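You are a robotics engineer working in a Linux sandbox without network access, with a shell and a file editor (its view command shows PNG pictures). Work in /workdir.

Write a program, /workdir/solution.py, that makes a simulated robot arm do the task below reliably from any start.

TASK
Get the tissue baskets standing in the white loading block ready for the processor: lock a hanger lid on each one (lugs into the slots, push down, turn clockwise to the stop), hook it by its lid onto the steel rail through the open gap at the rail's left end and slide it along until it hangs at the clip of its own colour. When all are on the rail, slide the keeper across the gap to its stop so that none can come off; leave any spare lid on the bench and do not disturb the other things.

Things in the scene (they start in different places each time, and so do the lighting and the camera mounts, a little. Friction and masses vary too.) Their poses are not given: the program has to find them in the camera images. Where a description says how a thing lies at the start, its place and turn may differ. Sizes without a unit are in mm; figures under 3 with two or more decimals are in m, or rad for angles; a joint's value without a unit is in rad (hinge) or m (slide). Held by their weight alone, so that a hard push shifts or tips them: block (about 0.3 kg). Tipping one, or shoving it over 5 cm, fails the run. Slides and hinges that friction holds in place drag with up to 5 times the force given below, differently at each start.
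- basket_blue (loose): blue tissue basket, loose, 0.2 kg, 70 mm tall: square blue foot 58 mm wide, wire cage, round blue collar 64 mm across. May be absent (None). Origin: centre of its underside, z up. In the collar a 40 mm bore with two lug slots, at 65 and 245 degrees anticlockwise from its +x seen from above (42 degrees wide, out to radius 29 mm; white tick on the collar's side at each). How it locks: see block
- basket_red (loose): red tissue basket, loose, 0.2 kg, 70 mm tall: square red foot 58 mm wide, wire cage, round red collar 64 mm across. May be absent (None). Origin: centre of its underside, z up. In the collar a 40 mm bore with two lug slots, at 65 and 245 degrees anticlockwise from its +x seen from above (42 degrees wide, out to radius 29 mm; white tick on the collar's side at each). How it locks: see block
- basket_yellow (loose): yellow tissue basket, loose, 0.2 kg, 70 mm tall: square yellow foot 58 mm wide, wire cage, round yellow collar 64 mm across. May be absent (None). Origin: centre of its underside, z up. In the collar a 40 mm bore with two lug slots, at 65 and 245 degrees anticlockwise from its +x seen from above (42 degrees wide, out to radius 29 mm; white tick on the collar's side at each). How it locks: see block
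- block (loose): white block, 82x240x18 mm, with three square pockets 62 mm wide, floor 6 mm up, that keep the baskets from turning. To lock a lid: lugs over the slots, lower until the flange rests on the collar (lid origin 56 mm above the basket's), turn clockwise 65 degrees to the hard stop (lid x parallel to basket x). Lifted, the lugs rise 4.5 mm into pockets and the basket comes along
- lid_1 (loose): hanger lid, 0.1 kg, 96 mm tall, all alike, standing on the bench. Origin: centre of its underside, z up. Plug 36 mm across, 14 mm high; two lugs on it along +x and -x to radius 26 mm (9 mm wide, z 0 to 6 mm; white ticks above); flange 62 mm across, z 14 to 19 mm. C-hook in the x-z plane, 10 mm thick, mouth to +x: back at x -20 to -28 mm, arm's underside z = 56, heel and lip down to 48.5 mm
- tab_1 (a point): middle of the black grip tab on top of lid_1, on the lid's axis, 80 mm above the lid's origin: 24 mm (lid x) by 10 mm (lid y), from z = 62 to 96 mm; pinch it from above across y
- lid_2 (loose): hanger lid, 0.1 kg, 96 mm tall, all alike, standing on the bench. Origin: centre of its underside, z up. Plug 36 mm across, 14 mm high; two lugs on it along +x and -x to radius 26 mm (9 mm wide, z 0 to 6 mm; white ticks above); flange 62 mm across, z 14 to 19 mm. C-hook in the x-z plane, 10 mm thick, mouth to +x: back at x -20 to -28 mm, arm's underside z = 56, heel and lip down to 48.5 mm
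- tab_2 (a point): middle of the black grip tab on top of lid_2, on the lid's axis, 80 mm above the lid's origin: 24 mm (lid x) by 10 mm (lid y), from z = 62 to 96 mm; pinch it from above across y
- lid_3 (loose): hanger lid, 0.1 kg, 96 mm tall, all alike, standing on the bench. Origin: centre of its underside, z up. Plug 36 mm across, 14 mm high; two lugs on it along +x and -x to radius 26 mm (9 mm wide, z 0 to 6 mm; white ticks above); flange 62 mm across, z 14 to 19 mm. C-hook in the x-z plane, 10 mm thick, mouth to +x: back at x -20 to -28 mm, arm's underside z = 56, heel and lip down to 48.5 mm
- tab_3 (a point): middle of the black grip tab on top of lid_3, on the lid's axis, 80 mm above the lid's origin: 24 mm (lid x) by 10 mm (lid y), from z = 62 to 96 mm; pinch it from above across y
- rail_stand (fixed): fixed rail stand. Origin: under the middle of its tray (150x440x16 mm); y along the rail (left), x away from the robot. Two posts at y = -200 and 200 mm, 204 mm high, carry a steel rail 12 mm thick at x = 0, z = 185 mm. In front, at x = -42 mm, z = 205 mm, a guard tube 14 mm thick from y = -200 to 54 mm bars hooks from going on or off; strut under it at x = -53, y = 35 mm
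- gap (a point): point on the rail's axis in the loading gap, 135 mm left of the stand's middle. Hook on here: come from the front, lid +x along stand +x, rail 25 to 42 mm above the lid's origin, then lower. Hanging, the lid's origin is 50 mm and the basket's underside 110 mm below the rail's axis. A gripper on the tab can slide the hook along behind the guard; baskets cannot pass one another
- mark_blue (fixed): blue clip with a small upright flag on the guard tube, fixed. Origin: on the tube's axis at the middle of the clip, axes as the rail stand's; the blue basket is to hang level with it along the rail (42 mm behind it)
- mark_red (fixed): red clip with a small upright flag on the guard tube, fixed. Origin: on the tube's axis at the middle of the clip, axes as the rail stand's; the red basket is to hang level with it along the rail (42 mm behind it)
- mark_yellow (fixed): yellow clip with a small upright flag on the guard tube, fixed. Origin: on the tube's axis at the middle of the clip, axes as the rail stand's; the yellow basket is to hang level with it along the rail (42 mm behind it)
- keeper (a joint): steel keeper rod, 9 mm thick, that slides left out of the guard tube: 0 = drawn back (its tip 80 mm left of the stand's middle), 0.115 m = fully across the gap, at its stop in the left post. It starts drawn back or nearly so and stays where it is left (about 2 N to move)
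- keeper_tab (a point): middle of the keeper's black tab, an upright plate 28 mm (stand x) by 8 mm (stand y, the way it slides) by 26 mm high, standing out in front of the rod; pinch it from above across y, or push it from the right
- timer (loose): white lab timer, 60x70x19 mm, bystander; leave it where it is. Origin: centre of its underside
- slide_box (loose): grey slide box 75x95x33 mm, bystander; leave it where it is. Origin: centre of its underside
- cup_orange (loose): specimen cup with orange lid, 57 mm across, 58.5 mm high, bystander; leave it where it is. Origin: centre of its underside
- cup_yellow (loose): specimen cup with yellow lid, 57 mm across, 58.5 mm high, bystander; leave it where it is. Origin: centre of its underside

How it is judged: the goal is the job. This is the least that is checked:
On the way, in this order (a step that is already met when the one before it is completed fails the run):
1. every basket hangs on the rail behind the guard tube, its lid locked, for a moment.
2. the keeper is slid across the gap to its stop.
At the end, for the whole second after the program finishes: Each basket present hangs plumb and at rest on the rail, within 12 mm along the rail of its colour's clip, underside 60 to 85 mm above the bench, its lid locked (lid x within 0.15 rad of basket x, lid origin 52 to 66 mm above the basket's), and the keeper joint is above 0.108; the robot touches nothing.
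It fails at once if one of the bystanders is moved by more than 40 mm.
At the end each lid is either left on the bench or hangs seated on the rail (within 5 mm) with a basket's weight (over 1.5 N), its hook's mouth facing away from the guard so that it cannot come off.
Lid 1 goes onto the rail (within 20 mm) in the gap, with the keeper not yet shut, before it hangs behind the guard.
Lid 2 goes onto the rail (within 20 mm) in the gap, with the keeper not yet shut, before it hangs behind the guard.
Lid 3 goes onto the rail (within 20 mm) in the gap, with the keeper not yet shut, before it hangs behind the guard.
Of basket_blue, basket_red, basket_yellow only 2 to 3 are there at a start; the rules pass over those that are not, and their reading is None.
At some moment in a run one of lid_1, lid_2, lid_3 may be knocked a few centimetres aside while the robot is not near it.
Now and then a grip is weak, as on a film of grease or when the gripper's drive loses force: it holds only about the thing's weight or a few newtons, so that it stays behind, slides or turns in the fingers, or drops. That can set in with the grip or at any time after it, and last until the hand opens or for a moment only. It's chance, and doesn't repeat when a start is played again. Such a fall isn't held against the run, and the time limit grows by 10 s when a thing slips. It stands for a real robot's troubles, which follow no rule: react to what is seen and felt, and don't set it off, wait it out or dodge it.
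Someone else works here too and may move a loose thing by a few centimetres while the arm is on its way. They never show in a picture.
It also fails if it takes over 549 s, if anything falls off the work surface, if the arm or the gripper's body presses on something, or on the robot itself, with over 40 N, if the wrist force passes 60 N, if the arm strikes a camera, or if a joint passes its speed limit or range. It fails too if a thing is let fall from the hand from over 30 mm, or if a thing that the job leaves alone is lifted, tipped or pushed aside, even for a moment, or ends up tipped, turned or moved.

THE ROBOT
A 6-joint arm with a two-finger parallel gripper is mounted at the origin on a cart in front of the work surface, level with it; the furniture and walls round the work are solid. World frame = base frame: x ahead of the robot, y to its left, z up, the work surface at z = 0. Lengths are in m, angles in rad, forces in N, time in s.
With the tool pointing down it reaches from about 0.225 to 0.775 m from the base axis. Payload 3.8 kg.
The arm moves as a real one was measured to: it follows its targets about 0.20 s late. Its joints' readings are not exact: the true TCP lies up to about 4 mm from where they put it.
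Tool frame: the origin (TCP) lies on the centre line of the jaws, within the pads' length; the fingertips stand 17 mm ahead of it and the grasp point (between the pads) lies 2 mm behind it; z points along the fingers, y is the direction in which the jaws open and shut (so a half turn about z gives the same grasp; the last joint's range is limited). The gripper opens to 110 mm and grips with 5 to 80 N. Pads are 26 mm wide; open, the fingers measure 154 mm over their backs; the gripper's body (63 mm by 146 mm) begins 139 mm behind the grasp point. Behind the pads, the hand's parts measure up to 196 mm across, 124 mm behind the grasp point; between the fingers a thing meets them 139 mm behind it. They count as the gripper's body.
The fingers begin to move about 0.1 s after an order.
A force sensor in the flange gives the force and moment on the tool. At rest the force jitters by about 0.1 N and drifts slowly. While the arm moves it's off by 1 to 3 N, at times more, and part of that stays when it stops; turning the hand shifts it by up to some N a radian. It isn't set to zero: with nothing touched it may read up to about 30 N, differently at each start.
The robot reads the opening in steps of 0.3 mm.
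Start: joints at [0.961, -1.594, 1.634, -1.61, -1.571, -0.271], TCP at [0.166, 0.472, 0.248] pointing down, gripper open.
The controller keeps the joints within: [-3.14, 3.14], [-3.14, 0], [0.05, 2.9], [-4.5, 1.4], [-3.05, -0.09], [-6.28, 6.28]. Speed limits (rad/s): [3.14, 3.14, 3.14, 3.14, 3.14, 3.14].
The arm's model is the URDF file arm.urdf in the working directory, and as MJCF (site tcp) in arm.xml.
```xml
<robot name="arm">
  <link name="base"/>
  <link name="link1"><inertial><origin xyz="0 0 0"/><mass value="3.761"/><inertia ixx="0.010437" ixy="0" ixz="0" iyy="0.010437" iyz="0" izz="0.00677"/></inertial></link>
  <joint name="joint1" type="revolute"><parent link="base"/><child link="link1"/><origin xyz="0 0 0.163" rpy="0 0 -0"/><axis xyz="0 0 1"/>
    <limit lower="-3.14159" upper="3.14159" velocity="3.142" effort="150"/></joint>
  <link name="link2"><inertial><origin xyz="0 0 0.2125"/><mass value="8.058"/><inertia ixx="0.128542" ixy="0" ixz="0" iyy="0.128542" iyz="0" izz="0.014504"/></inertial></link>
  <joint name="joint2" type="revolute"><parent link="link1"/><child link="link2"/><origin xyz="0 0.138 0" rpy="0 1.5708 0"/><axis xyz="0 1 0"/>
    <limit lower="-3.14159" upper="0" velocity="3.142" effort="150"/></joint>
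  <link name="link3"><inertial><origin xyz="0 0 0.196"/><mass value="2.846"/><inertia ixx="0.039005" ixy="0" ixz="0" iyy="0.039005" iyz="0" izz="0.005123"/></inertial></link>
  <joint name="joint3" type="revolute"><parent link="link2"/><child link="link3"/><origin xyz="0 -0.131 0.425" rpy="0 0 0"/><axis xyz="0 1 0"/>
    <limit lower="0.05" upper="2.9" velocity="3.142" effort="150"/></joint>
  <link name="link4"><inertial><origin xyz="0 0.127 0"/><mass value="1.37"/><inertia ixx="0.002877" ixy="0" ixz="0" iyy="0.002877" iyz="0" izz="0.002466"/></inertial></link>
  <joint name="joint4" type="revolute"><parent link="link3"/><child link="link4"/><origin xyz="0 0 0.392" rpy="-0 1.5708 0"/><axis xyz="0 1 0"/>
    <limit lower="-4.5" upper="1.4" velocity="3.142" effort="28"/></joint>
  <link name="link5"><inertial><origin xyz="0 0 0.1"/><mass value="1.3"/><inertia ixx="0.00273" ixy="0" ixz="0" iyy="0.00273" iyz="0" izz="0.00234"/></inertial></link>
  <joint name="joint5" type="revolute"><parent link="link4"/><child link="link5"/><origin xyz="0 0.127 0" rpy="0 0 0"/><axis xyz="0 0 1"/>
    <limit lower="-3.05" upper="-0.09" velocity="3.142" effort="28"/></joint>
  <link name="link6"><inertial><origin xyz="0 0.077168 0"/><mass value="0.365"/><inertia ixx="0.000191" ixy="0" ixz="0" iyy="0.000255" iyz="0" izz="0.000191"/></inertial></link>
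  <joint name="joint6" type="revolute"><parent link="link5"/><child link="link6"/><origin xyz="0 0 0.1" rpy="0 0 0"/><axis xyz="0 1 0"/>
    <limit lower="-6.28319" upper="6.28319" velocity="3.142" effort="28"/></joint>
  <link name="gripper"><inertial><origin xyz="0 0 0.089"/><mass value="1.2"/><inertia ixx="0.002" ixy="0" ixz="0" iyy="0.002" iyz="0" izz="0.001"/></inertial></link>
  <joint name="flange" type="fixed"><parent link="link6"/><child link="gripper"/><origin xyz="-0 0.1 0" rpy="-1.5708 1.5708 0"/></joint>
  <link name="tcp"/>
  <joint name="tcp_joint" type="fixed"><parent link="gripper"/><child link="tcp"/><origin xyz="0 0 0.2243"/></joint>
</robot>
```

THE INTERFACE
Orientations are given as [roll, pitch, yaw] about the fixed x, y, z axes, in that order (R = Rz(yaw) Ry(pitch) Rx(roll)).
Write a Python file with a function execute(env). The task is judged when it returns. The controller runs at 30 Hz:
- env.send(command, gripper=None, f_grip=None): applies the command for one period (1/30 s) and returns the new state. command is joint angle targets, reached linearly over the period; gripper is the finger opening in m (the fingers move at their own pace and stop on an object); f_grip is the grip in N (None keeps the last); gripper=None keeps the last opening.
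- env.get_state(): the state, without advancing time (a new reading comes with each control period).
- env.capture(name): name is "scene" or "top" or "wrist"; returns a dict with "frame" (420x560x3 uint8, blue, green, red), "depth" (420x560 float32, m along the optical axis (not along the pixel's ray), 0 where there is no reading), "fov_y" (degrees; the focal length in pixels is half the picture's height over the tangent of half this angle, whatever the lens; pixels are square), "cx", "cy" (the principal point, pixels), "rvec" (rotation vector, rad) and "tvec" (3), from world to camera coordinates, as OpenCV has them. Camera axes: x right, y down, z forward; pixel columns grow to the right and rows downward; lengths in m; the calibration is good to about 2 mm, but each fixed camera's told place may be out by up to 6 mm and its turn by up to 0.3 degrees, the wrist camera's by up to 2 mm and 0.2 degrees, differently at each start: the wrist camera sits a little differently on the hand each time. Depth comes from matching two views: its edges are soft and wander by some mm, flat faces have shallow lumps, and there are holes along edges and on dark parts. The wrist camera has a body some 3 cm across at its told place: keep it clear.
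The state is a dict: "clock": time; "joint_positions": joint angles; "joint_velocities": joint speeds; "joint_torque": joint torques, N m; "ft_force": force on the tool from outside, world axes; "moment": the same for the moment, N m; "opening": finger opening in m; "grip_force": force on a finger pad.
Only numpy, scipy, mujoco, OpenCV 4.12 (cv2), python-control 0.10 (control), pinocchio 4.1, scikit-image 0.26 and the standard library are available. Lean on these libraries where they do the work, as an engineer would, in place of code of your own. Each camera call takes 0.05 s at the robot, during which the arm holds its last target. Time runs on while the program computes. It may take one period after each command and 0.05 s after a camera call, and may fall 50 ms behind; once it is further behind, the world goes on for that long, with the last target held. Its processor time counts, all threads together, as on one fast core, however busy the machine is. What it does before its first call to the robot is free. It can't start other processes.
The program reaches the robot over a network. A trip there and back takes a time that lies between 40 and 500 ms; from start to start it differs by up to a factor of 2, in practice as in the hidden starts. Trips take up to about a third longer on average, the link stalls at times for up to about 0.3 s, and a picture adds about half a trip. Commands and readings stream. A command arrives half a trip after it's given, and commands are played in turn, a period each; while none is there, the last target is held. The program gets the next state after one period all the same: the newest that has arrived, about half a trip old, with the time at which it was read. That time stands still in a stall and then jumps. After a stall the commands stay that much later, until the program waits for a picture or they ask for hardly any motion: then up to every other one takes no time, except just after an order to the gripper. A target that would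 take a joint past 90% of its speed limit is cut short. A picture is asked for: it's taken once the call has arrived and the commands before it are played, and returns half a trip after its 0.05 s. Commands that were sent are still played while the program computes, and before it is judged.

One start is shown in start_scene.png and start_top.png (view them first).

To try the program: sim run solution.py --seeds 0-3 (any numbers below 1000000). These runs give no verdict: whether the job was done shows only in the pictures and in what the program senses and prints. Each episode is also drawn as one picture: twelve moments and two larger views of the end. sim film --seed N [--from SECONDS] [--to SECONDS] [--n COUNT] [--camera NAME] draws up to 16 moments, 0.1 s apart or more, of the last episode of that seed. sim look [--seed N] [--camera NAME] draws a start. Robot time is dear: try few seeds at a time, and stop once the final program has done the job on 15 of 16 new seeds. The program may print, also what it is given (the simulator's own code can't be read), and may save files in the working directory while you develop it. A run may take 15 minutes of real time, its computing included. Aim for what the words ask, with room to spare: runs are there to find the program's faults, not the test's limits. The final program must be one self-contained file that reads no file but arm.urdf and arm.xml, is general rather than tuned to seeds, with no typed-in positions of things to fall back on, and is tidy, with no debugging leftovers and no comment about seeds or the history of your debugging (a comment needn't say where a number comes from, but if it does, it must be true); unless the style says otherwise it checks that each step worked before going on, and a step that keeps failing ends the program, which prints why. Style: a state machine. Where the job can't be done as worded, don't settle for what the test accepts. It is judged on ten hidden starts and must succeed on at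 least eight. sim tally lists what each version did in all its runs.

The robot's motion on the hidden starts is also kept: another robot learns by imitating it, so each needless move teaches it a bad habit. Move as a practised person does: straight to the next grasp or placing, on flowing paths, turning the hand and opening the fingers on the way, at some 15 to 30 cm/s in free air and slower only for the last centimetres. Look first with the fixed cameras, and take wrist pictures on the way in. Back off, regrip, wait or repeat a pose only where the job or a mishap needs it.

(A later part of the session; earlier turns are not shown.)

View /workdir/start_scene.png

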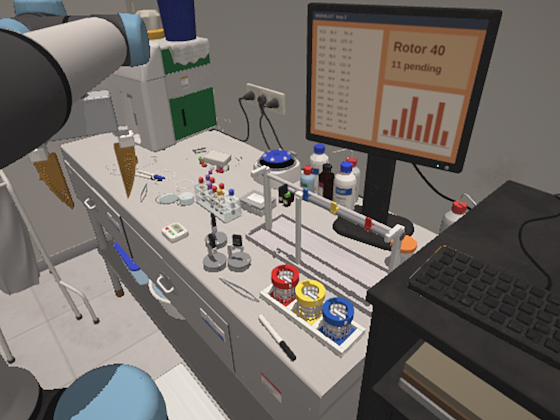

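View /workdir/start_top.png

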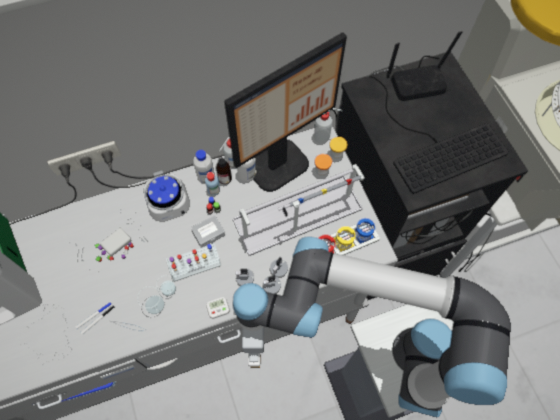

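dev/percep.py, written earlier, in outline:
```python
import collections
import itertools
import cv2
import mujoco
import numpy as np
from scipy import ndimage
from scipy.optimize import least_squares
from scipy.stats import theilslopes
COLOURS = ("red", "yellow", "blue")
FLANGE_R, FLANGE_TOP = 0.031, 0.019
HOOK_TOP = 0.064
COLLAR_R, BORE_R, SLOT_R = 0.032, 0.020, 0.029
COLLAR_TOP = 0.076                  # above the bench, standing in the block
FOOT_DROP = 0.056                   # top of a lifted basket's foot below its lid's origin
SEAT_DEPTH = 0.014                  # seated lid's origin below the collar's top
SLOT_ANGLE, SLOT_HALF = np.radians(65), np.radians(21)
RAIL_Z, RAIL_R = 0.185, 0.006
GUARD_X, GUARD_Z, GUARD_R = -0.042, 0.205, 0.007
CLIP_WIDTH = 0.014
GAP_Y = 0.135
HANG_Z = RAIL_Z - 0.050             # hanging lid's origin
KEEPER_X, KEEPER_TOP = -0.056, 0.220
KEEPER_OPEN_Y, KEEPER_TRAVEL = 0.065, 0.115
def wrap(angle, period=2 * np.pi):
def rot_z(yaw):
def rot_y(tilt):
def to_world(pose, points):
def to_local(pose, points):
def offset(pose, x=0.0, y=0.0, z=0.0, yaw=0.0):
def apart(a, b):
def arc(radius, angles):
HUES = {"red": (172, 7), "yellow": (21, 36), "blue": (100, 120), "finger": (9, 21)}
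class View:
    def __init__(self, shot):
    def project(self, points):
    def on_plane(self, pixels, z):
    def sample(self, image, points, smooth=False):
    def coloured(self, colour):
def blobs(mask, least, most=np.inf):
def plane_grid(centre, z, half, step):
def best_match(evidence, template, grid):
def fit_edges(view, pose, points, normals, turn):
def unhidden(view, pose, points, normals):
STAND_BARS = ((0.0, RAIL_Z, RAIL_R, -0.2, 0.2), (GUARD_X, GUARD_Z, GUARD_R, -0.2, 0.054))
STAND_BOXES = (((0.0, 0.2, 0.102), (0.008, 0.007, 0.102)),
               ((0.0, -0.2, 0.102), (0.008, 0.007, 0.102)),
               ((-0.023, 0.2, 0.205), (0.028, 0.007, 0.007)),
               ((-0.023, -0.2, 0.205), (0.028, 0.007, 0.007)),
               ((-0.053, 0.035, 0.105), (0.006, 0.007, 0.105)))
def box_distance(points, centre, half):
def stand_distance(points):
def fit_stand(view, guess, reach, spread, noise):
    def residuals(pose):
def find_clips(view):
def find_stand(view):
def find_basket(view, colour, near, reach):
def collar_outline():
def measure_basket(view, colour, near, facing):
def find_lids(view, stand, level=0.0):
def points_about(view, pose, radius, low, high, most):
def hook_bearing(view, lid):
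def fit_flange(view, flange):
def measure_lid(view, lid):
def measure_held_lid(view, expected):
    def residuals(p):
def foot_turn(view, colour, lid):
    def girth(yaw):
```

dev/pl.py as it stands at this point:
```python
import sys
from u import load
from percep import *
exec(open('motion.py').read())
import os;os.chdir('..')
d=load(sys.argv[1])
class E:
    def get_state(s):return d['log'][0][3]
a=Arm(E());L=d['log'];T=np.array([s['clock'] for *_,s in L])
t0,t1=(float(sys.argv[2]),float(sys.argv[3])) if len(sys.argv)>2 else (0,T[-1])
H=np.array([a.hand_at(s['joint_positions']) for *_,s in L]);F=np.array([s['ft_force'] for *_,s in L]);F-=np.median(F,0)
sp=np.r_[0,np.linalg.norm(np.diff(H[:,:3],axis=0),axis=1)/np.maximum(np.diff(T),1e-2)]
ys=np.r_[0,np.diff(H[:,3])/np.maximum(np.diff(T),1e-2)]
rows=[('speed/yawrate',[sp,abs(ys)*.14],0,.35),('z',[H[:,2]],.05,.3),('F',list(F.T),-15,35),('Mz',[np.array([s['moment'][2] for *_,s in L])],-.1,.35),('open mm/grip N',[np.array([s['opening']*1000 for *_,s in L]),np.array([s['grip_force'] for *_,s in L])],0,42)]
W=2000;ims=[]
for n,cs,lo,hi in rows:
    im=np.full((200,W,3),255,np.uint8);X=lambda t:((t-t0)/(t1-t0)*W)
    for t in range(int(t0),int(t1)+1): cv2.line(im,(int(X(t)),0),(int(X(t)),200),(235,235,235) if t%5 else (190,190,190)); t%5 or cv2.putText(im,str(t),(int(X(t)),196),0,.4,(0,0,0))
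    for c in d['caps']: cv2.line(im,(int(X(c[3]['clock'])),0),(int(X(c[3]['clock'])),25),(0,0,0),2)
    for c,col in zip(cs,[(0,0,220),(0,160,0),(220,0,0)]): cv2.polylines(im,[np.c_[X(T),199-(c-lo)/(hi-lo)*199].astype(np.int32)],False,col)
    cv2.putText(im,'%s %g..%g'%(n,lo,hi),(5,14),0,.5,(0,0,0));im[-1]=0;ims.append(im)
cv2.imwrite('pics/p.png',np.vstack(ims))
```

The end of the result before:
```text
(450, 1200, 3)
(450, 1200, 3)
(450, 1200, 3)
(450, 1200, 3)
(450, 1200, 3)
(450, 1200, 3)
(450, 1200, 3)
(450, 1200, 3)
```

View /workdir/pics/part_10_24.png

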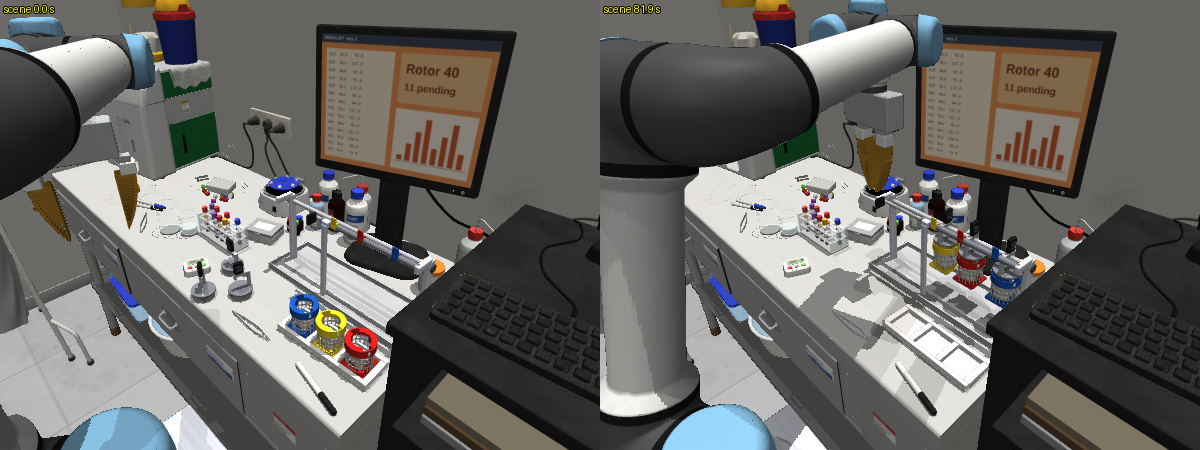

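```bash
cd /workdir && python - <<'E'
import cv2,numpy as np
t=[]
for i,s in enumerate(range(24,32)):
    im=cv2.imread(f'pics/part_{10+i}_{s}.png')
    a=cv2.cvtColor(im[:,:600],cv2.COLOR_BGR2GRAY);b=cv2.cvtColor(im[:,600:],cv2.COLOR_BGR2GRAY)
    o=np.dstack([b,b,a])[170:440,150:480]
    o=cv2.resize(o,None,fx=2,fy=2,interpolation=cv2.INTER_CUBIC)
    cv2.putText(o,str(s),(5,25),0,1,(0,255,255),2)
    t.append(o)
for k in (0,1):
    q=t[4*k:4*k+4]
    cv2.imwrite(f'pics/ov{k}.png',np.vstack([np.hstack(q[:2]),np.hstack(q[2:])]))
E
```

View /workdir/pics/ov0.png

View /workdir/pics/ov1.png

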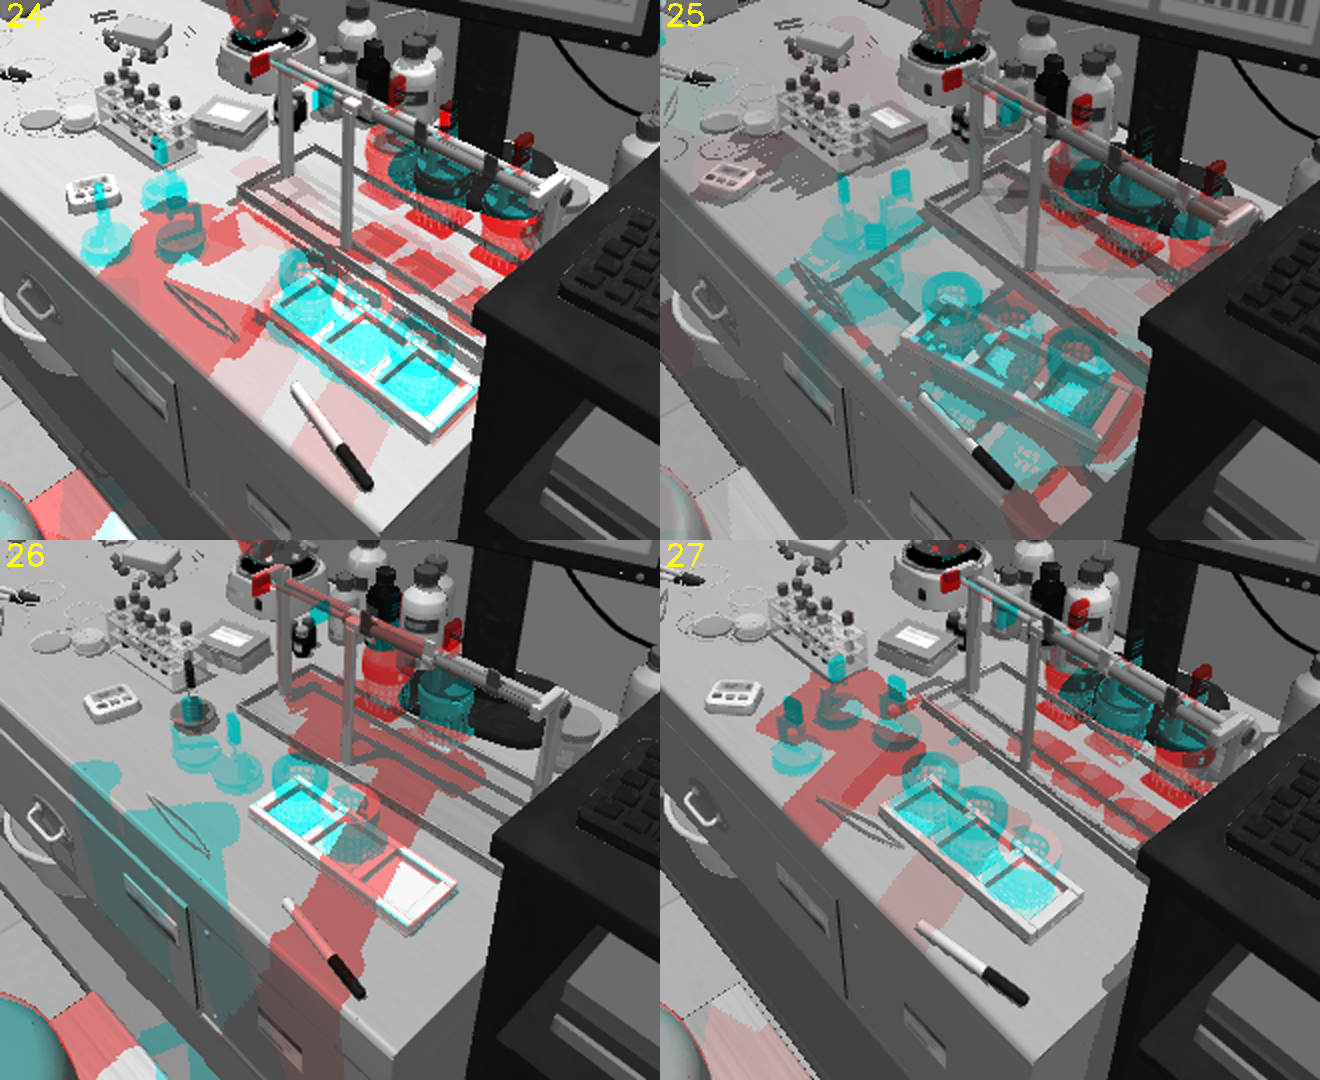

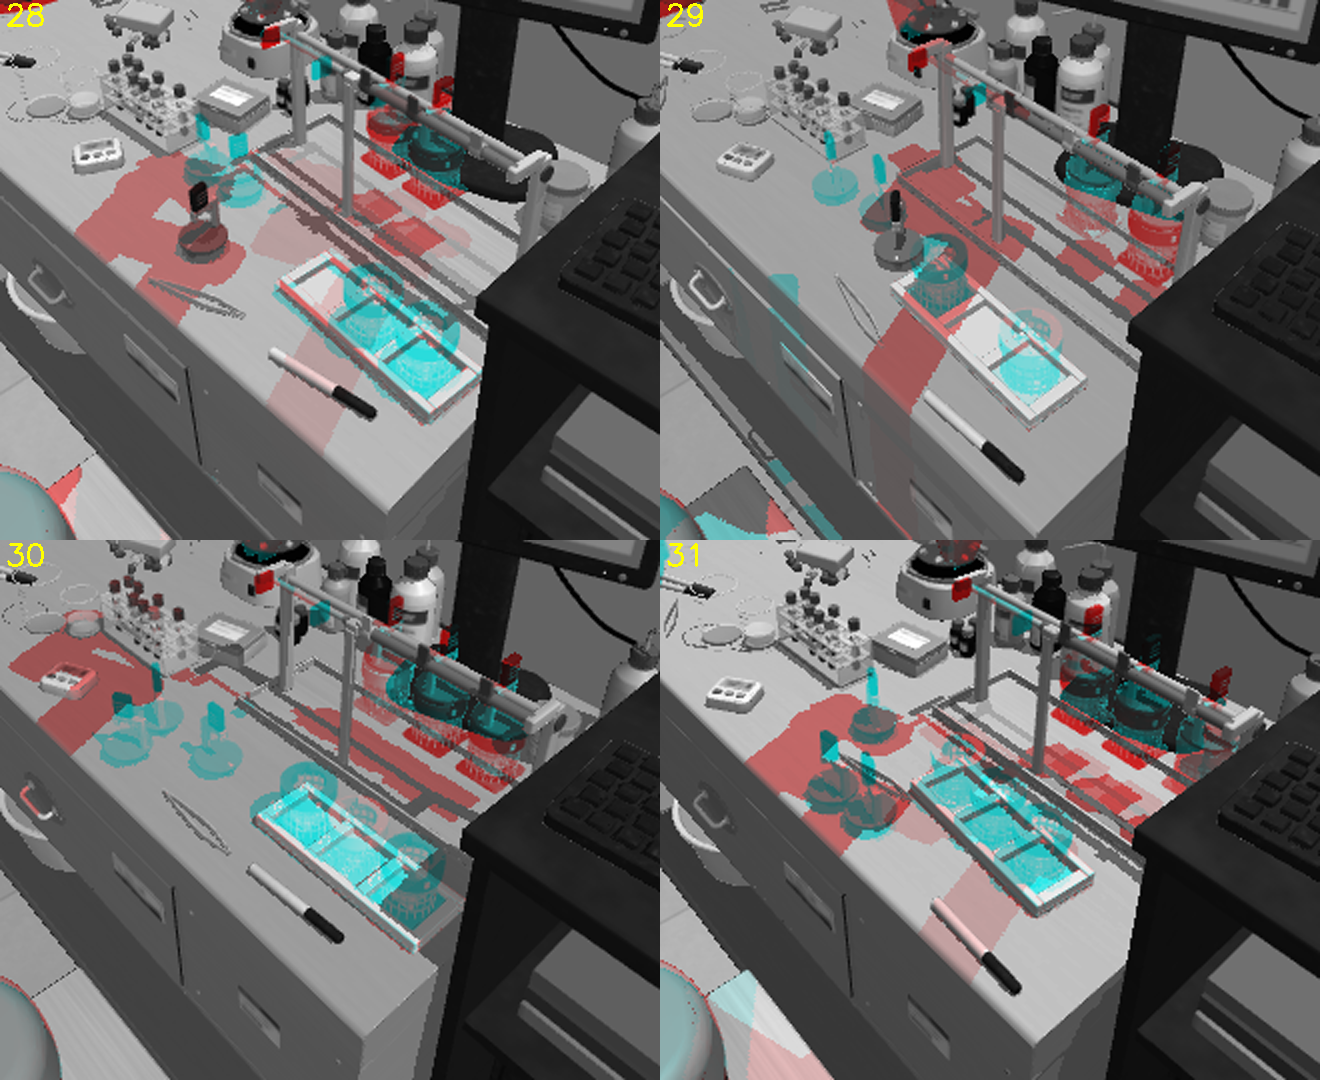

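```bash
cd /workdir && cat dev/rec.py dev/lg.py; sim run dev/try.py --seeds 25,28 2>&1 | grep -v "^      >" | tail -40
```

```text

_execute=execute
def execute(env):
    import pickle,os,traceback,time
    log={'caps':[],'log':[]}
    class W:
        def get_state(s): return env.get_state()
        def send(s,q,g=None,f=None):
            r=env.send(q,g,f);log['log'].append((np.array(q),g,f,r));return r
        def capture(s,n):
            r=env.capture(n);log['caps'].append((n,len(log['log']),r,env.get_state()));return r
    try: _execute(W())
    except Exception: traceback.print_exc(file=__import__('sys').stdout)
    finally:
        n='data/run_%d_%d.pkl'%(int(time.time())%100000,os.getpid());print('saved',n);log['caps']=[(a,b,dict(c,depth=np.round(c['depth']*2e4).clip(0,65535).astype(np.uint16)),e) for a,b,c,e in log['caps'][-50:]];pickle.dump(log,open(n,'wb'))
import sys
from u import load
from percep import *
exec(open('motion.py').read())
np.set_printoptions(precision=4,suppress=True,linewidth=190)
import os;os.chdir('..')
d=load(sys.argv[1])
class E:
    def get_state(s):return d['log'][0][3]
a=Arm(E());t0,t1,st=float(sys.argv[2]),float(sys.argv[3]),int(sys.argv[4])
for q,g,f,s in d['log'][::st]:
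    if t0<=s['clock']<=t1: print('%.2f'%s['clock'],a.hand_at(q)[:4],a.hand_at(s['joint_positions'])[:4],s['ft_force'].round(1),s['moment'].round(2),g,'%.4f %.1f'%(s['opening'],s['grip_force']))
seed 25: ran (80.68 s, 0.2 s of it while the program computed)
  peaks (forces smoothed over 0.04 s; joint_speed as a share of its limit): {'wrist_N': 11.3, 'joint_speed': 0.56}
  printed:
    48.4 s: the lid slipped out of the fingers
    Done: every basket hangs at its clip and the keeper is shut.
    saved data/run_30253_3598.pkl
seed 28: ran (60.05 s, 0.19 s of it while the program computed)
  peaks (forces smoothed over 0.04 s; joint_speed as a share of its limit): {'wrist_N': 18.59, 'joint_speed': 0.66}; upsets: ['lid_2 knocked at 48.2 s']
  printed:
    Done: every basket hangs at its clip and the keeper is shut.
    saved data/run_30145_3600.pkl
seed 25 drawn, picture: /workdir/pics/film_63_25.png
seed 28 drawn, picture: /workdir/pics/film_63_28.png
2 run
```

```bash
cd /workdir/dev && cat u.py; cat > lk.py <<'E'
import sys,os
from u import load
from percep import *
exec(open('motion.py').read())
np.set_printoptions(precision=4,suppress=True,linewidth=190)
os.chdir('..')
W,H=420,300
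def panel(d,a):
    L=d['log']
    cmd=np.array([a.hand_at(q) for q,_,_,_ in L]);ms=np.array([a.hand_at(s['joint_positions']) for *_,s in L])
    t=np.array([s['clock'] for *_,s in L]);F=np.array([s['ft_force'] for *_,s in L]);M=np.array([s['moment'] for *_,s in L])
    low=(ms[:,2]<0.16)&(ms[:,2]>0.13)&(np.array([s['opening'] for *_,s in L])<0.014)
    lab,n=ndimage.label(low);out=[]
    for k in range(1,n+1):
        i=np.nonzero(lab==k)[0]
        if np.ptp(ms[i,3])<0.9: continue
        im=np.full((H,W,3),255,np.uint8)
        def pl(y,c,lo,hi):
            p=np.c_[(t[i]-t[i[0]])/6*W,H-(y-lo)/(hi-lo)*H].astype(np.int32);cv2.polylines(im,[p],False,c,1)
        cv2.line(im,(0,H//2),(W,H//2),(200,200,200))
        pl(ms[i,3]-ms[i[0],3],(0,0,0),-1.5,1.5);pl(cmd[i,3]-ms[i[0],3],(150,150,150),-1.5,1.5)
        pl(M[i,2]-M[i[0],2],(0,0,255),-.3,.3)
        pl(F[i,2]-F[i[0],2],(255,0,0),-15,15);pl(F[i,0]-F[i[0],0],(0,160,0),-15,15);pl(F[i,1]-F[i[0],1],(0,200,200),-15,15)
        cv2.putText(im,'%.1f turn %.3f'%(t[i[0]],np.ptp(ms[i,3])),(5,15),0,.5,(0,0,0));out.append(im)
    while len(out)<3: out.append(np.full((H,W,3),255,np.uint8))
    return np.hstack(out[:3])
rows=[]
for f in sys.argv[1:]:
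    d=load(f)
    class E:
        def get_state(s):return d['log'][0][3]
    rows.append(panel(d,Arm(E())))
cv2.imwrite('pics/p.png',np.vstack(rows))
E
python lk.py data/run_30253_3598.pkl data/run_30145_3600.pkl; ls -t ../data | head -30; cd ..; sim tally | tail -2
```

View /workdir/pics/p.png

```text
import pickle,glob,numpy as np,cv2
from scipy.spatial.transform import Rotation as Rot
def load(p):
    d=pickle.load(open(p,'rb'))
    for c in d.get('caps',[]):
        if isinstance(c,tuple) and c[2]['depth'].dtype==np.uint16: c[2]['depth']=(c[2]['depth']/2e4).astype(np.float32)
    return d
def cloud(c):
    d=c['depth'];h,w=d.shape;f=h/2/np.tan(np.radians(c['fov_y'])/2)
    u,v=np.meshgrid(np.arange(w),np.arange(h))
    P=np.stack([(u-c['cx'])/f*d,(v-c['cy'])/f*d,d],-1)
    R=cv2.Rodrigues(np.array(c['rvec']))[0]
    return (P-c['tvec'])@R, d>0
def campos(c):
    R=cv2.Rodrigues(np.array(c['rvec']))[0]; return -R.T@c['tvec'],R
def ortho(c,x0=0.1,x1=0.8,y0=-0.3,y1=0.7,res=0.001,zmax=0.3,r=1):
    P,ok=cloud(c);ok&=(P[...,2]<zmax)&(P[...,2]>-0.03);p=P[ok];col=c['frame'][ok]
    o=np.argsort(p[:,2]);p=p[o];col=col[o]
    H=int((x1-x0)/res);W=int((y1-y0)/res)
    im=np.zeros((H,W,3),np.uint8);z=np.zeros((H,W,3),np.uint8)
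    zc=cv2.applyColorMap(np.clip((p[:,2]+0.01)/0.25*255,0,255).astype(np.uint8)[:,None],cv2.COLORMAP_TURBO)[:,0]
    i=((x1-p[:,0])/res).astype(int);j=((y1-p[:,1])/res).astype(int)
    for a,b,k,kz in zip(i,j,col,zc):
        if 0<=a<H and 0<=b<W:
            im[max(a-r,0):a+r+1,max(b-r,0):b+r+1]=k;z[max(a-r,0):a+r+1,max(b-r,0):b+r+1]=kz
    return im,z
run_30253_3598.pkl
run_30145_3600.pkl
run_28680_3172.pkl
run_27377_2817.pkl
run_27374_2809.pkl
run_27218_2796.pkl
run_27198_2788.pkl
run_27122_2778.pkl
run_27088_2768.pkl
run_26872_2704.pkl
run_26846_2736.pkl
run_26826_2739.pkl
run_26771_2703.pkl
run_26524_2707.pkl
run_26522_2705.pkl
run_26417_2609.pkl
run_26110_2611.pkl
run_24856_2388.pkl
run_24768_2390.pkl
run_22891_1926.pkl
surv_2_1130.pkl
surv_1_1125.pkl
surv_0_1127.pkl
start_5_1027.pkl
start_4_1030.pkl
start_3_993.pkl
start_2_997.pkl
start_1_996.pkl
start_0_1000.pkl
version 17, solution.py as it stands: 8 runs, on seeds 24-31; peak wrist force 18 N, highest fall 29 mm, largest shift of a thing to be left alone 14 mm
version 18, dev/try.py: 2 runs, on seeds 25,28; peak wrist force 19 N, highest fall 0 mm, largest shift of a thing to be left alone 5 mm
```

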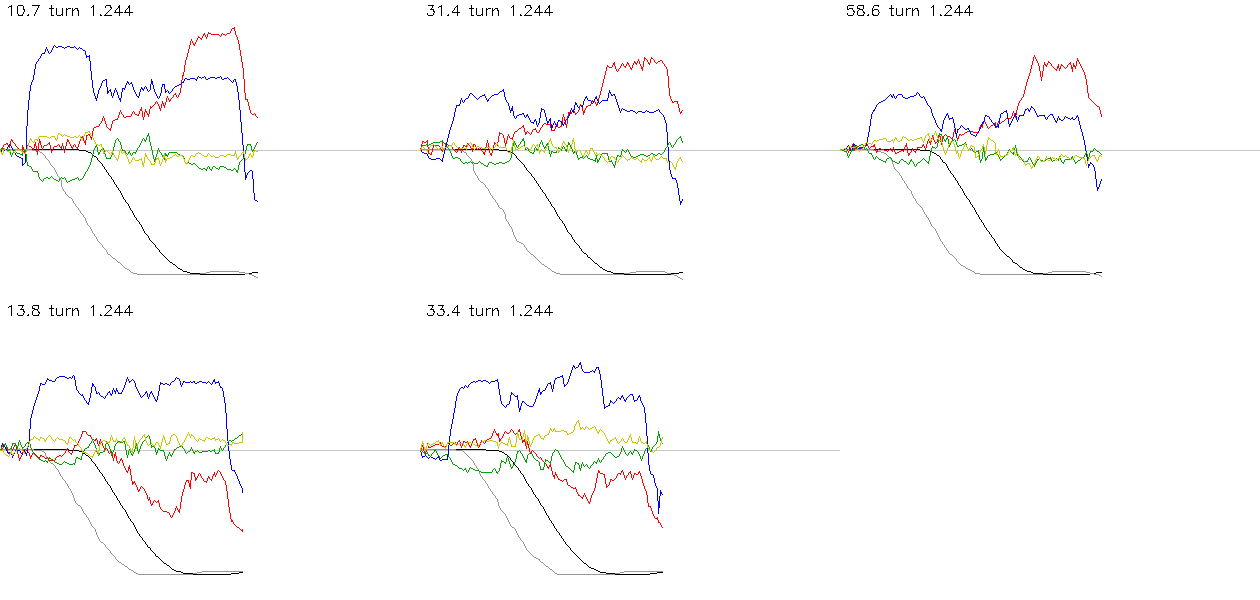

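```bash
cd /workdir/dev && cat > lk2.py <<'E'
import sys,os,glob
from u import load
from percep import *
exec(open('motion.py').read())
os.chdir('..')
W,H=250,150
out=[]
for f in sorted(glob.glob('data/run_2[67]*.pkl')+glob.glob('data/run_3*.pkl')):
    d=load(f)
    class E:
        def get_state(s):return d['log'][0][3]
    a=Arm(E());L=d['log']
    ms=np.array([a.hand_at(s['joint_positions']) for *_,s in L])
    t=np.array([s['clock'] for *_,s in L]);F=np.array([s['ft_force'] for *_,s in L]);M=np.array([s['moment'] for *_,s in L])
    low=(ms[:,2]<0.155)&(ms[:,2]>0.13)&(np.array([s['opening'] for *_,s in L])<0.014)
    lab,n=ndimage.label(low)
    for k in range(1,n+1):
        i=np.nonzero(lab==k)[0]
        if np.ptp(ms[i,3])<0.9: continue
        ang=ms[i[0],3]-ms[i,3]; j=ang.argmax(); ang=ang[:j+1]; m=M[i[:j+1],2]
        s=(ang>.5)&(ang<1.08); r=m-np.polyval(np.polyfit(ang[s],m[s],1),ang)
        im=np.full((H,W,3),255,np.uint8)
        X=lambda x:(x-1.05)/0.27*W; Y=lambda y:H-(y+.04)/.2*H
        for x in (1.134,1.206): cv2.line(im,(int(X(x)),0),(int(X(x)),H),(200,200,200))
        for y in (0,.03): cv2.line(im,(0,int(Y(y))),(W,int(Y(y))),(200,200,200))
        cv2.polylines(im,[np.c_[X(ang),Y(r)].astype(np.int32)],False,(0,0,255))
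        cv2.putText(im,'%s %.0f %.3f'%(f[9:14],t[i[0]],ang.max()),(5,15),0,.45,(0,0,0));cv2.rectangle(im,(0,0),(W-1,H-1),(0,0,0));out.append(im)
while len(out)%6: out.append(np.full((H,W,3),255,np.uint8))
cv2.imwrite('pics/p.png',np.vstack([np.hstack(out[i:i+6]) for i in range(0,len(out),6)]))
E
python lk2.py
```

View /workdir/pics/p.png

```text
Traceback (most recent call last):
  File "/workdir/dev/lk2.py", line 12, in <module>
    a=Arm(E());L=d['log']
  File "<string>", line 91, in __init__
  File "/workdir/dev/lk2.py", line 11, in get_state
    def get_state(s):return d['log'][0][3]
                            ~~~~~~~~^^^
IndexError: list index out of range
```

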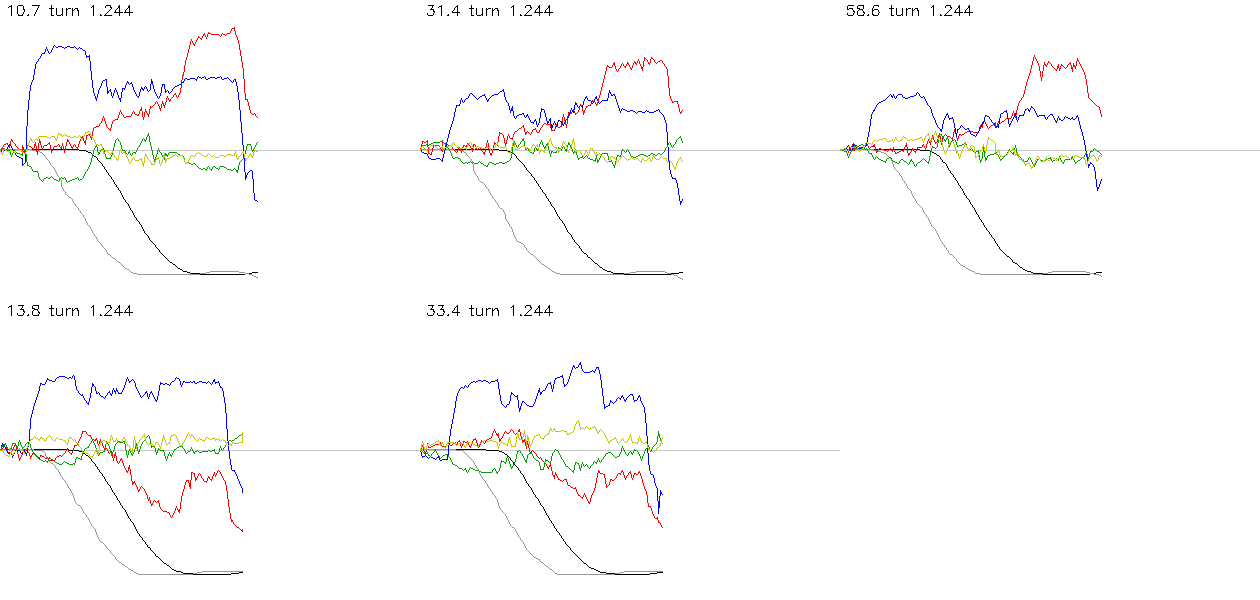

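```bash
cd /workdir/dev && sed -i 's/^    d=load(f)$/    d=load(f)\n    if not d["log"]: continue/' lk2.py && python lk2.py
```

View /workdir/pics/p.png

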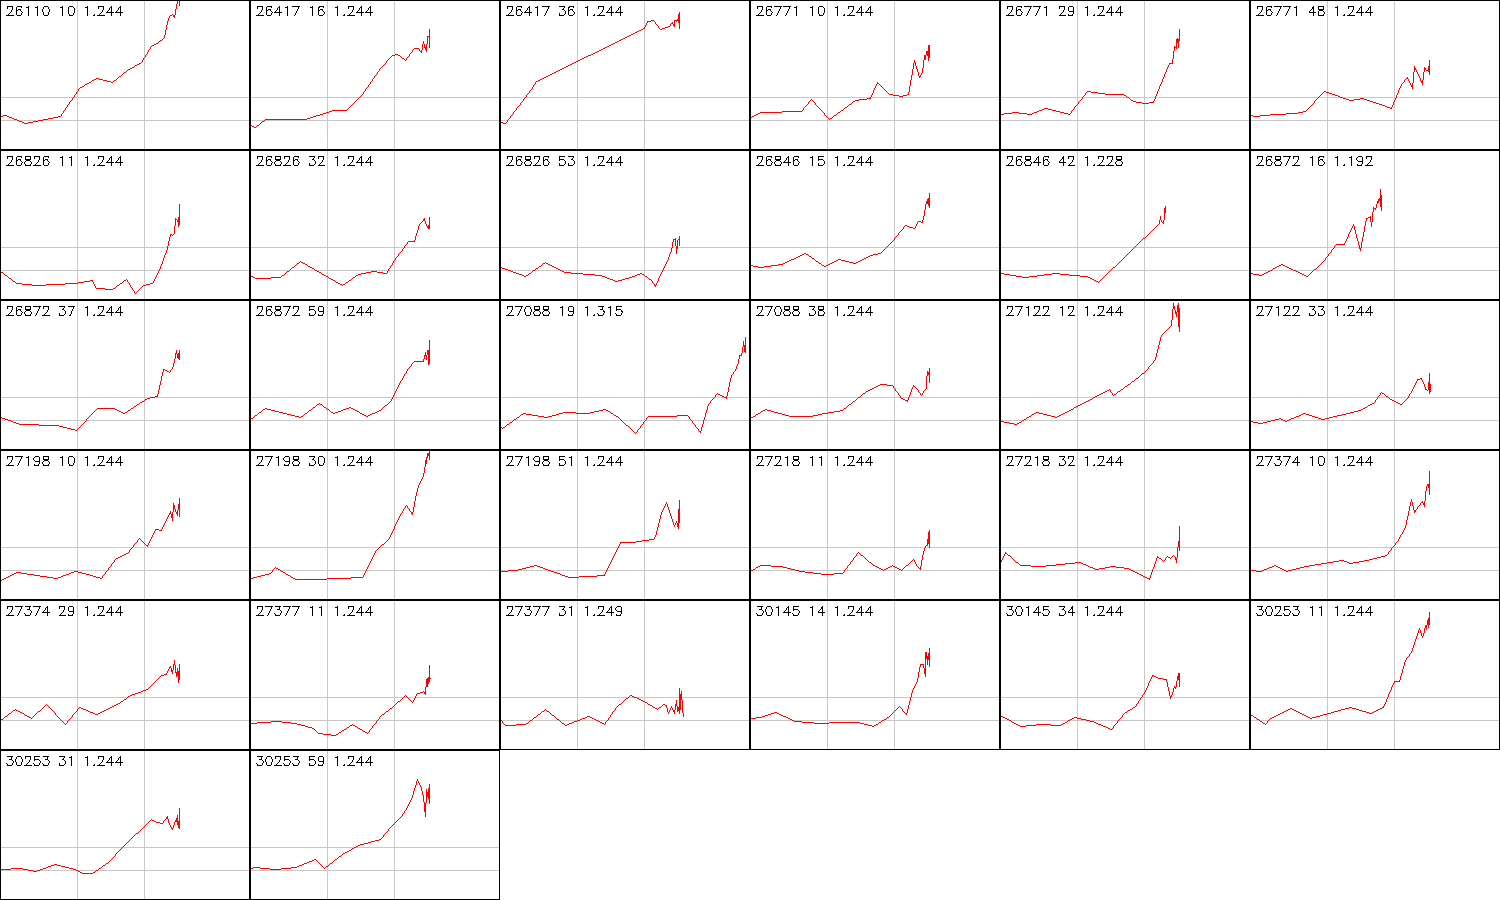

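View /workdir/pics/film_61_25.png

```bash
cd /workdir/dev && python lg.py data/run_30253_3598.pkl 11.5 15.5 2
```

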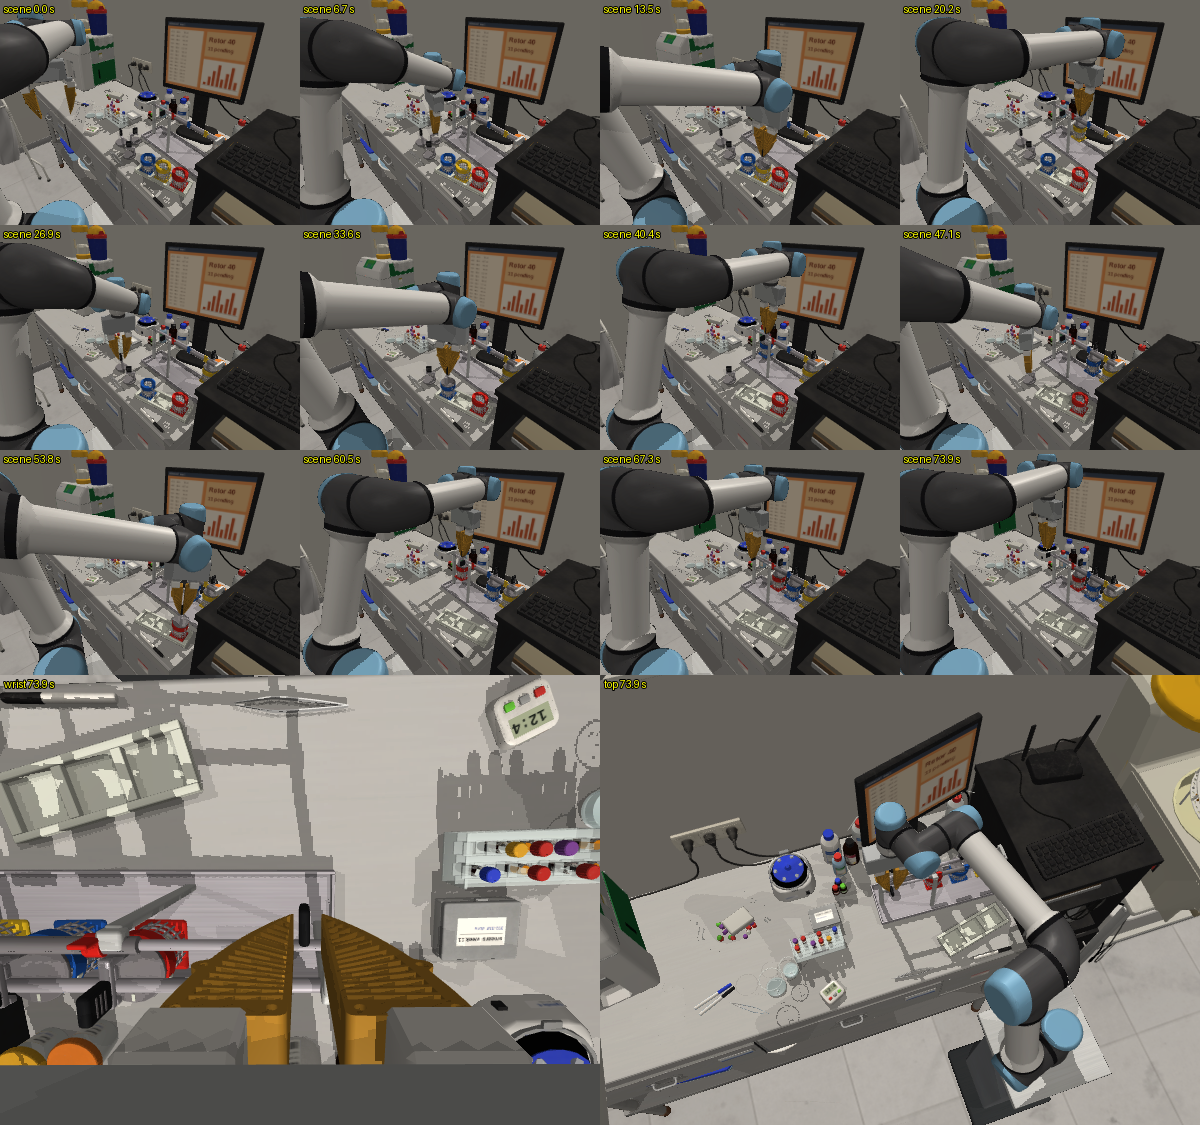

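```text
11.56 [0.4176 0.0701 0.1483 1.1371] [0.4181 0.0697 0.1488 1.4038] [-2.  -2.  10.8] [ 0.46  0.9  -0.04] 0.0 0.0089 15.0
11.59 [0.4176 0.0702 0.1483 1.0609] [0.4181 0.0697 0.1488 1.4038] [-1.7 -2.1 10.8] [ 0.45  0.91 -0.05] 0.0 0.0089 15.0
11.64 [0.4176 0.0703 0.1483 0.9847] [0.4181 0.0697 0.1488 1.4038] [-1.7 -2.  10.6] [ 0.46  0.91 -0.06] 0.0 0.0089 15.0
11.76 [0.4176 0.0705 0.1483 0.9085] [0.4181 0.0697 0.1488 1.4038] [-1.9 -2.3 10.7] [ 0.47  0.91 -0.05] 0.0 0.0089 15.0
11.82 [0.4176 0.0706 0.1483 0.8324] [0.4181 0.0697 0.1488 1.4035] [-1.7 -2.3 10.5] [ 0.47  0.91 -0.05] 0.0 0.0089 15.0
11.90 [0.4176 0.0708 0.1483 0.7562] [0.4181 0.0697 0.1488 1.4001] [-1.8 -2.5 10.5] [ 0.46  0.86 -0.03] 0.0 0.0089 15.0
11.96 [0.4176 0.0709 0.1483 0.68  ] [0.4181 0.0697 0.1488 1.3908] [-1.1 -1.8  9.7] [ 0.51  0.72 -0.02] 0.0 0.0089 15.0
12.03 [0.4176 0.071  0.1483 0.6038] [0.4181 0.0698 0.1488 1.3677] [ 0.  -2.1  7.8] [ 0.59  0.37 -0.03] 0.0 0.0089 15.0
12.09 [0.4177 0.0712 0.1483 0.5278] [0.4181 0.0698 0.1487 1.3284] [ 1.6 -3.   5.4] [ 0.3  -0.12 -0.  ] 0.0 0.0089 15.0
12.17 [0.4177 0.0713 0.1483 0.456 ] [0.4181 0.0698 0.1487 1.2673] [ 1.1 -3.   7. ] [ 0.   -0.02  0.  ] 0.0 0.0089 15.0
12.23 [0.4178 0.0714 0.1483 0.3944] [0.4181 0.0699 0.1487 1.203 ] [ 0.3 -3.7  7.5] [ 0.   -0.01 -0.  ] 0.0 0.0089 15.0
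12.29 [0.4178 0.0715 0.1483 0.3459] [0.418  0.07   0.1487 1.1421] [ 0.2 -4.1  6.5] [-0.   -0.   -0.01] 0.0 0.0089 15.0
12.37 [0.4179 0.0715 0.1483 0.3053] [0.418  0.0701 0.1487 1.0604] [ 2.  -4.4  6.6] [-0.    0.    0.01] 0.0 0.0089 15.0
12.43 [0.4179 0.0716 0.1483 0.2671] [0.418  0.0703 0.1487 0.986 ] [ 1.8 -3.5  5.3] [-0.    0.01  0.03] 0.0 0.0089 15.0
12.50 [0.4179 0.0717 0.1483 0.229 ] [0.418  0.0704 0.1487 0.9108] [ 1.  -3.7  6.5] [0.   0.01 0.01] 0.0 0.0089 15.0
12.57 [0.418  0.0717 0.1483 0.1937] [0.418  0.0705 0.1487 0.8351] [ 0.9 -4.9  7. ] [0.01 0.02 0.02] 0.0 0.0089 15.0
12.62 [0.418  0.0718 0.1483 0.1698] [0.418  0.0707 0.1487 0.7686] [ 0.8 -4.3  6.6] [-0.    0.02  0.03] 0.0 0.0089 15.0
12.69 [0.418  0.0718 0.1483 0.1605] [0.418  0.0708 0.1487 0.6926] [ 1.3 -4.7  5.7] [0.   0.02 0.02] 0.0 0.0089 15.0
12.77 [0.418  0.0718 0.1483 0.1592] [0.418  0.071  0.1487 0.6076] [ 2.2 -5.2  6.3] [0.01 0.03 0.01] 0.0 0.0089 15.0
12.83 [0.418  0.0718 0.1483 0.1592] [0.4181 0.0711 0.1487 0.535 ] [ 2.7 -4.5  6.3] [0.   0.04 0.01] 0.0 0.0089 15.0
12.88 [0.418  0.0718 0.1483 0.1592] [0.4181 0.0712 0.1487 0.4844] [ 1.3 -5.1  7.4] [-0.    0.05  0.03] 0.0 0.0089 15.0
12.95 [0.418  0.0718 0.1483 0.1592] [0.4181 0.0713 0.1487 0.4243] [ 0.5 -4.4  6. ] [0.01 0.04 0.05] 0.0 0.0089 15.0
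13.01 [0.418  0.0718 0.1483 0.1592] [0.4182 0.0714 0.1487 0.3782] [ 0.9 -5.1  5.9] [0.01 0.04 0.03] 0.0 0.0089 15.0
13.07 [0.418  0.0718 0.1483 0.1592] [0.4182 0.0714 0.1487 0.3369] [ 0.1 -3.9  7. ] [0.02 0.04 0.03] 0.0 0.0089 15.0
13.11 [0.418  0.0718 0.1483 0.1592] [0.4182 0.0715 0.1487 0.3095] [ 0.4 -4.4  6.4] [0.01 0.06 0.06] 0.0 0.0089 15.0
13.22 [0.418  0.0718 0.1483 0.1592] [0.4183 0.0716 0.1487 0.2448] [ 0.8 -4.1  6.8] [0.03 0.21 0.06] 0.0 0.0089 15.0
13.29 [0.418  0.0718 0.1483 0.1592] [0.4183 0.0716 0.1487 0.2095] [ 0.5 -4.1  7. ] [0.06 0.25 0.06] 0.0 0.0089 15.0
13.34 [0.418  0.0718 0.1483 0.1592] [0.4183 0.0717 0.1487 0.1926] [ 0.4 -4.4  7.2] [0.07 0.3  0.1 ] 0.0 0.0089 15.0
13.40 [0.418  0.0718 0.1483 0.1592] [0.4183 0.0717 0.1487 0.1792] [-0.2 -5.   7.5] [0.04 0.38 0.14] 0.0 0.0089 15.0
13.49 [0.418  0.0718 0.1483 0.1592] [0.4183 0.0717 0.1487 0.1678] [-0.3 -4.2  7.6] [0.06 0.49 0.16] 0.0 0.0089 15.0
13.56 [0.418  0.0718 0.1487 0.1612] [0.4183 0.0717 0.1487 0.1638] [-0.7 -3.8  7.8] [0.07 0.53 0.17] 0.0 0.0089 15.0
13.63 [0.418  0.0718 0.1505 0.1697] [0.4182 0.0717 0.1487 0.1615] [-0.8 -4.3  7.8] [0.08 0.58 0.18] 0.0 0.0089 15.0
13.70 [0.418  0.0718 0.1551 0.1813] [0.4182 0.0717 0.1487 0.1605] [-0.6 -3.9  7.6] [0.1  0.56 0.18] 0.0 0.0089 15.0
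13.77 [0.418  0.0718 0.1629 0.1885] [0.4182 0.0717 0.1487 0.16  ] [-0.6 -4.1  7.7] [0.1  0.57 0.18] 0.0 0.0089 15.0
13.83 [0.418  0.0718 0.1742 0.1892] [0.4182 0.0717 0.1487 0.1597] [-0.9 -4.3  7.7] [0.08 0.57 0.18] 0.0 0.0089 15.0
13.90 [0.418  0.0718 0.1889 0.1892] [0.4182 0.0717 0.1487 0.1596] [-0.6 -4.1  7.5] [0.09 0.57 0.18] 0.0 0.0089 15.0
13.97 [0.418  0.0718 0.2062 0.1892] [0.4182 0.0717 0.1487 0.1595] [-0.9 -4.1  7.7] [0.08 0.56 0.18] 0.0 0.0089 15.0
14.03 [0.4181 0.0719 0.2235 0.1891] [0.4182 0.0717 0.1487 0.1595] [-1.  -4.1  7.2] [0.09 0.56 0.19] 0.0 0.0089 15.0
14.07 [0.4185 0.0734 0.2382 0.1873] [0.4182 0.0717 0.1487 0.1595] [-0.9 -3.7  7.5] [0.08 0.56 0.18] 0.0 0.0089 15.0
14.14 [0.4196 0.0777 0.2488 0.1821] [0.4182 0.0717 0.1488 0.1601] [-0.2 -4.2  5. ] [0.06 0.37 0.16] 0.0 0.0089 15.0
14.22 [0.4218 0.0859 0.2552 0.1724] [0.4179 0.0718 0.1493 0.1642] [ 0.8 -4.7 -2.6] [-0.19  0.17  0.05] 0.0 0.0089 15.0
14.29 [0.425  0.098  0.2581 0.158 ] [0.4177 0.0717 0.1514 0.1706] [ 1.6 -4.  -1.6] [-0.22  0.12  0.02] 0.0 0.0089 15.0
14.36 [0.4291 0.1136 0.2587 0.1394] [0.4177 0.0718 0.1557 0.1775] [ 1.2 -3.6 -4.5] [0.09 0.11 0.02] 0.0 0.0089 15.0
14.43 [0.4338 0.1309 0.2587 0.1188] [0.4177 0.0718 0.1628 0.1826] [ 0.4 -4.1 -3.6] [0.02 0.02 0.01] 0.0 0.0089 15.0
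14.47 [0.4385 0.1487 0.2587 0.0975] [0.4178 0.0718 0.1702 0.185 ] [ 1.2 -4.4 -4.2] [0.06 0.04 0.  ] 0.0 0.0089 15.0
14.57 [0.4433 0.1665 0.2587 0.0763] [0.4182 0.0718 0.1871 0.1875] [ 1.6 -2.8 -3.1] [ 0.06 -0.02  0.01] 0.0 0.0089 15.0
14.63 [0.448  0.1843 0.2587 0.0551] [0.4184 0.0718 0.2016 0.1881] [ 1.5 -4.8 -5.6] [ 0.04  0.04 -0.  ] 0.0 0.0089 15.0
14.67 [0.4528 0.2021 0.2587 0.0339] [0.4186 0.072  0.2091 0.1881] [-0.  -4.7 -4.4] [0.02 0.01 0.01] 0.0 0.0089 15.0
14.75 [0.4582 0.2197 0.2587 0.013 ] [0.4192 0.0736 0.2265 0.1864] [ 0.5 -5.1 -3.2] [-0.09  0.04  0.01] 0.0 0.0089 15.0
14.83 [ 0.4656  0.2364  0.2587 -0.0063] [0.4204 0.0783 0.2401 0.1806] [ 1.7 -6.3 -3.3] [-0.19  0.08  0.  ] 0.0 0.0089 15.0
14.90 [ 0.4758  0.2503  0.2587 -0.022 ] [0.4222 0.0853 0.2479 0.172 ] [ 0.6 -5.3 -1.7] [-0.21  0.08  0.01] 0.0 0.0089 15.0
14.93 [ 0.489   0.2601  0.2587 -0.032 ] [0.4231 0.0887 0.25   0.1678] [ 1.3 -5.7 -2.1] [-0.19  0.09  0.01] 0.0 0.0089 15.0
14.99 [ 0.5039  0.2655  0.2587 -0.0365] [0.4262 0.1001 0.2541 0.1542] [ 2.  -4.8 -2. ] [-0.14  0.07  0.01] 0.0 0.0089 15.0
15.07 [ 0.5182  0.2681  0.2587 -0.0375] [0.4305 0.1159 0.2565 0.1354] [ 1.7 -4.7 -2.8] [-0.03  0.03  0.01] 0.0 0.0089 15.0
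15.17 [ 0.5297  0.2695  0.2587 -0.0375] [0.437  0.1399 0.258  0.1069] [ 1.9 -4.6 -2.9] [0.03 0.03 0.01] 0.0 0.0089 15.0
15.23 [ 0.5377  0.2704  0.2587 -0.0375] [0.4416 0.1569 0.2584 0.0867] [ 2.  -5.5 -2.9] [ 0.06 -0.   -0.01] 0.0 0.0089 15.0
15.28 [ 0.5422  0.271   0.2587 -0.0375] [0.4446 0.1677 0.2586 0.0738] [ 1.2 -5.3 -2.7] [0.07 0.01 0.01] 0.0 0.0089 15.0
15.32 [ 0.5438  0.2712  0.2587 -0.0375] [0.4481 0.1808 0.2587 0.0583] [-0.3 -5.1 -3.3] [0.09 0.05 0.02] 0.0 0.0089 15.0
15.42 [ 0.5441  0.2712  0.2587 -0.0375] [0.4555 0.2048 0.2589 0.0301] [ 0.6 -6.  -2. ] [0.17 0.13 0.01] 0.0 0.0089 15.0
```

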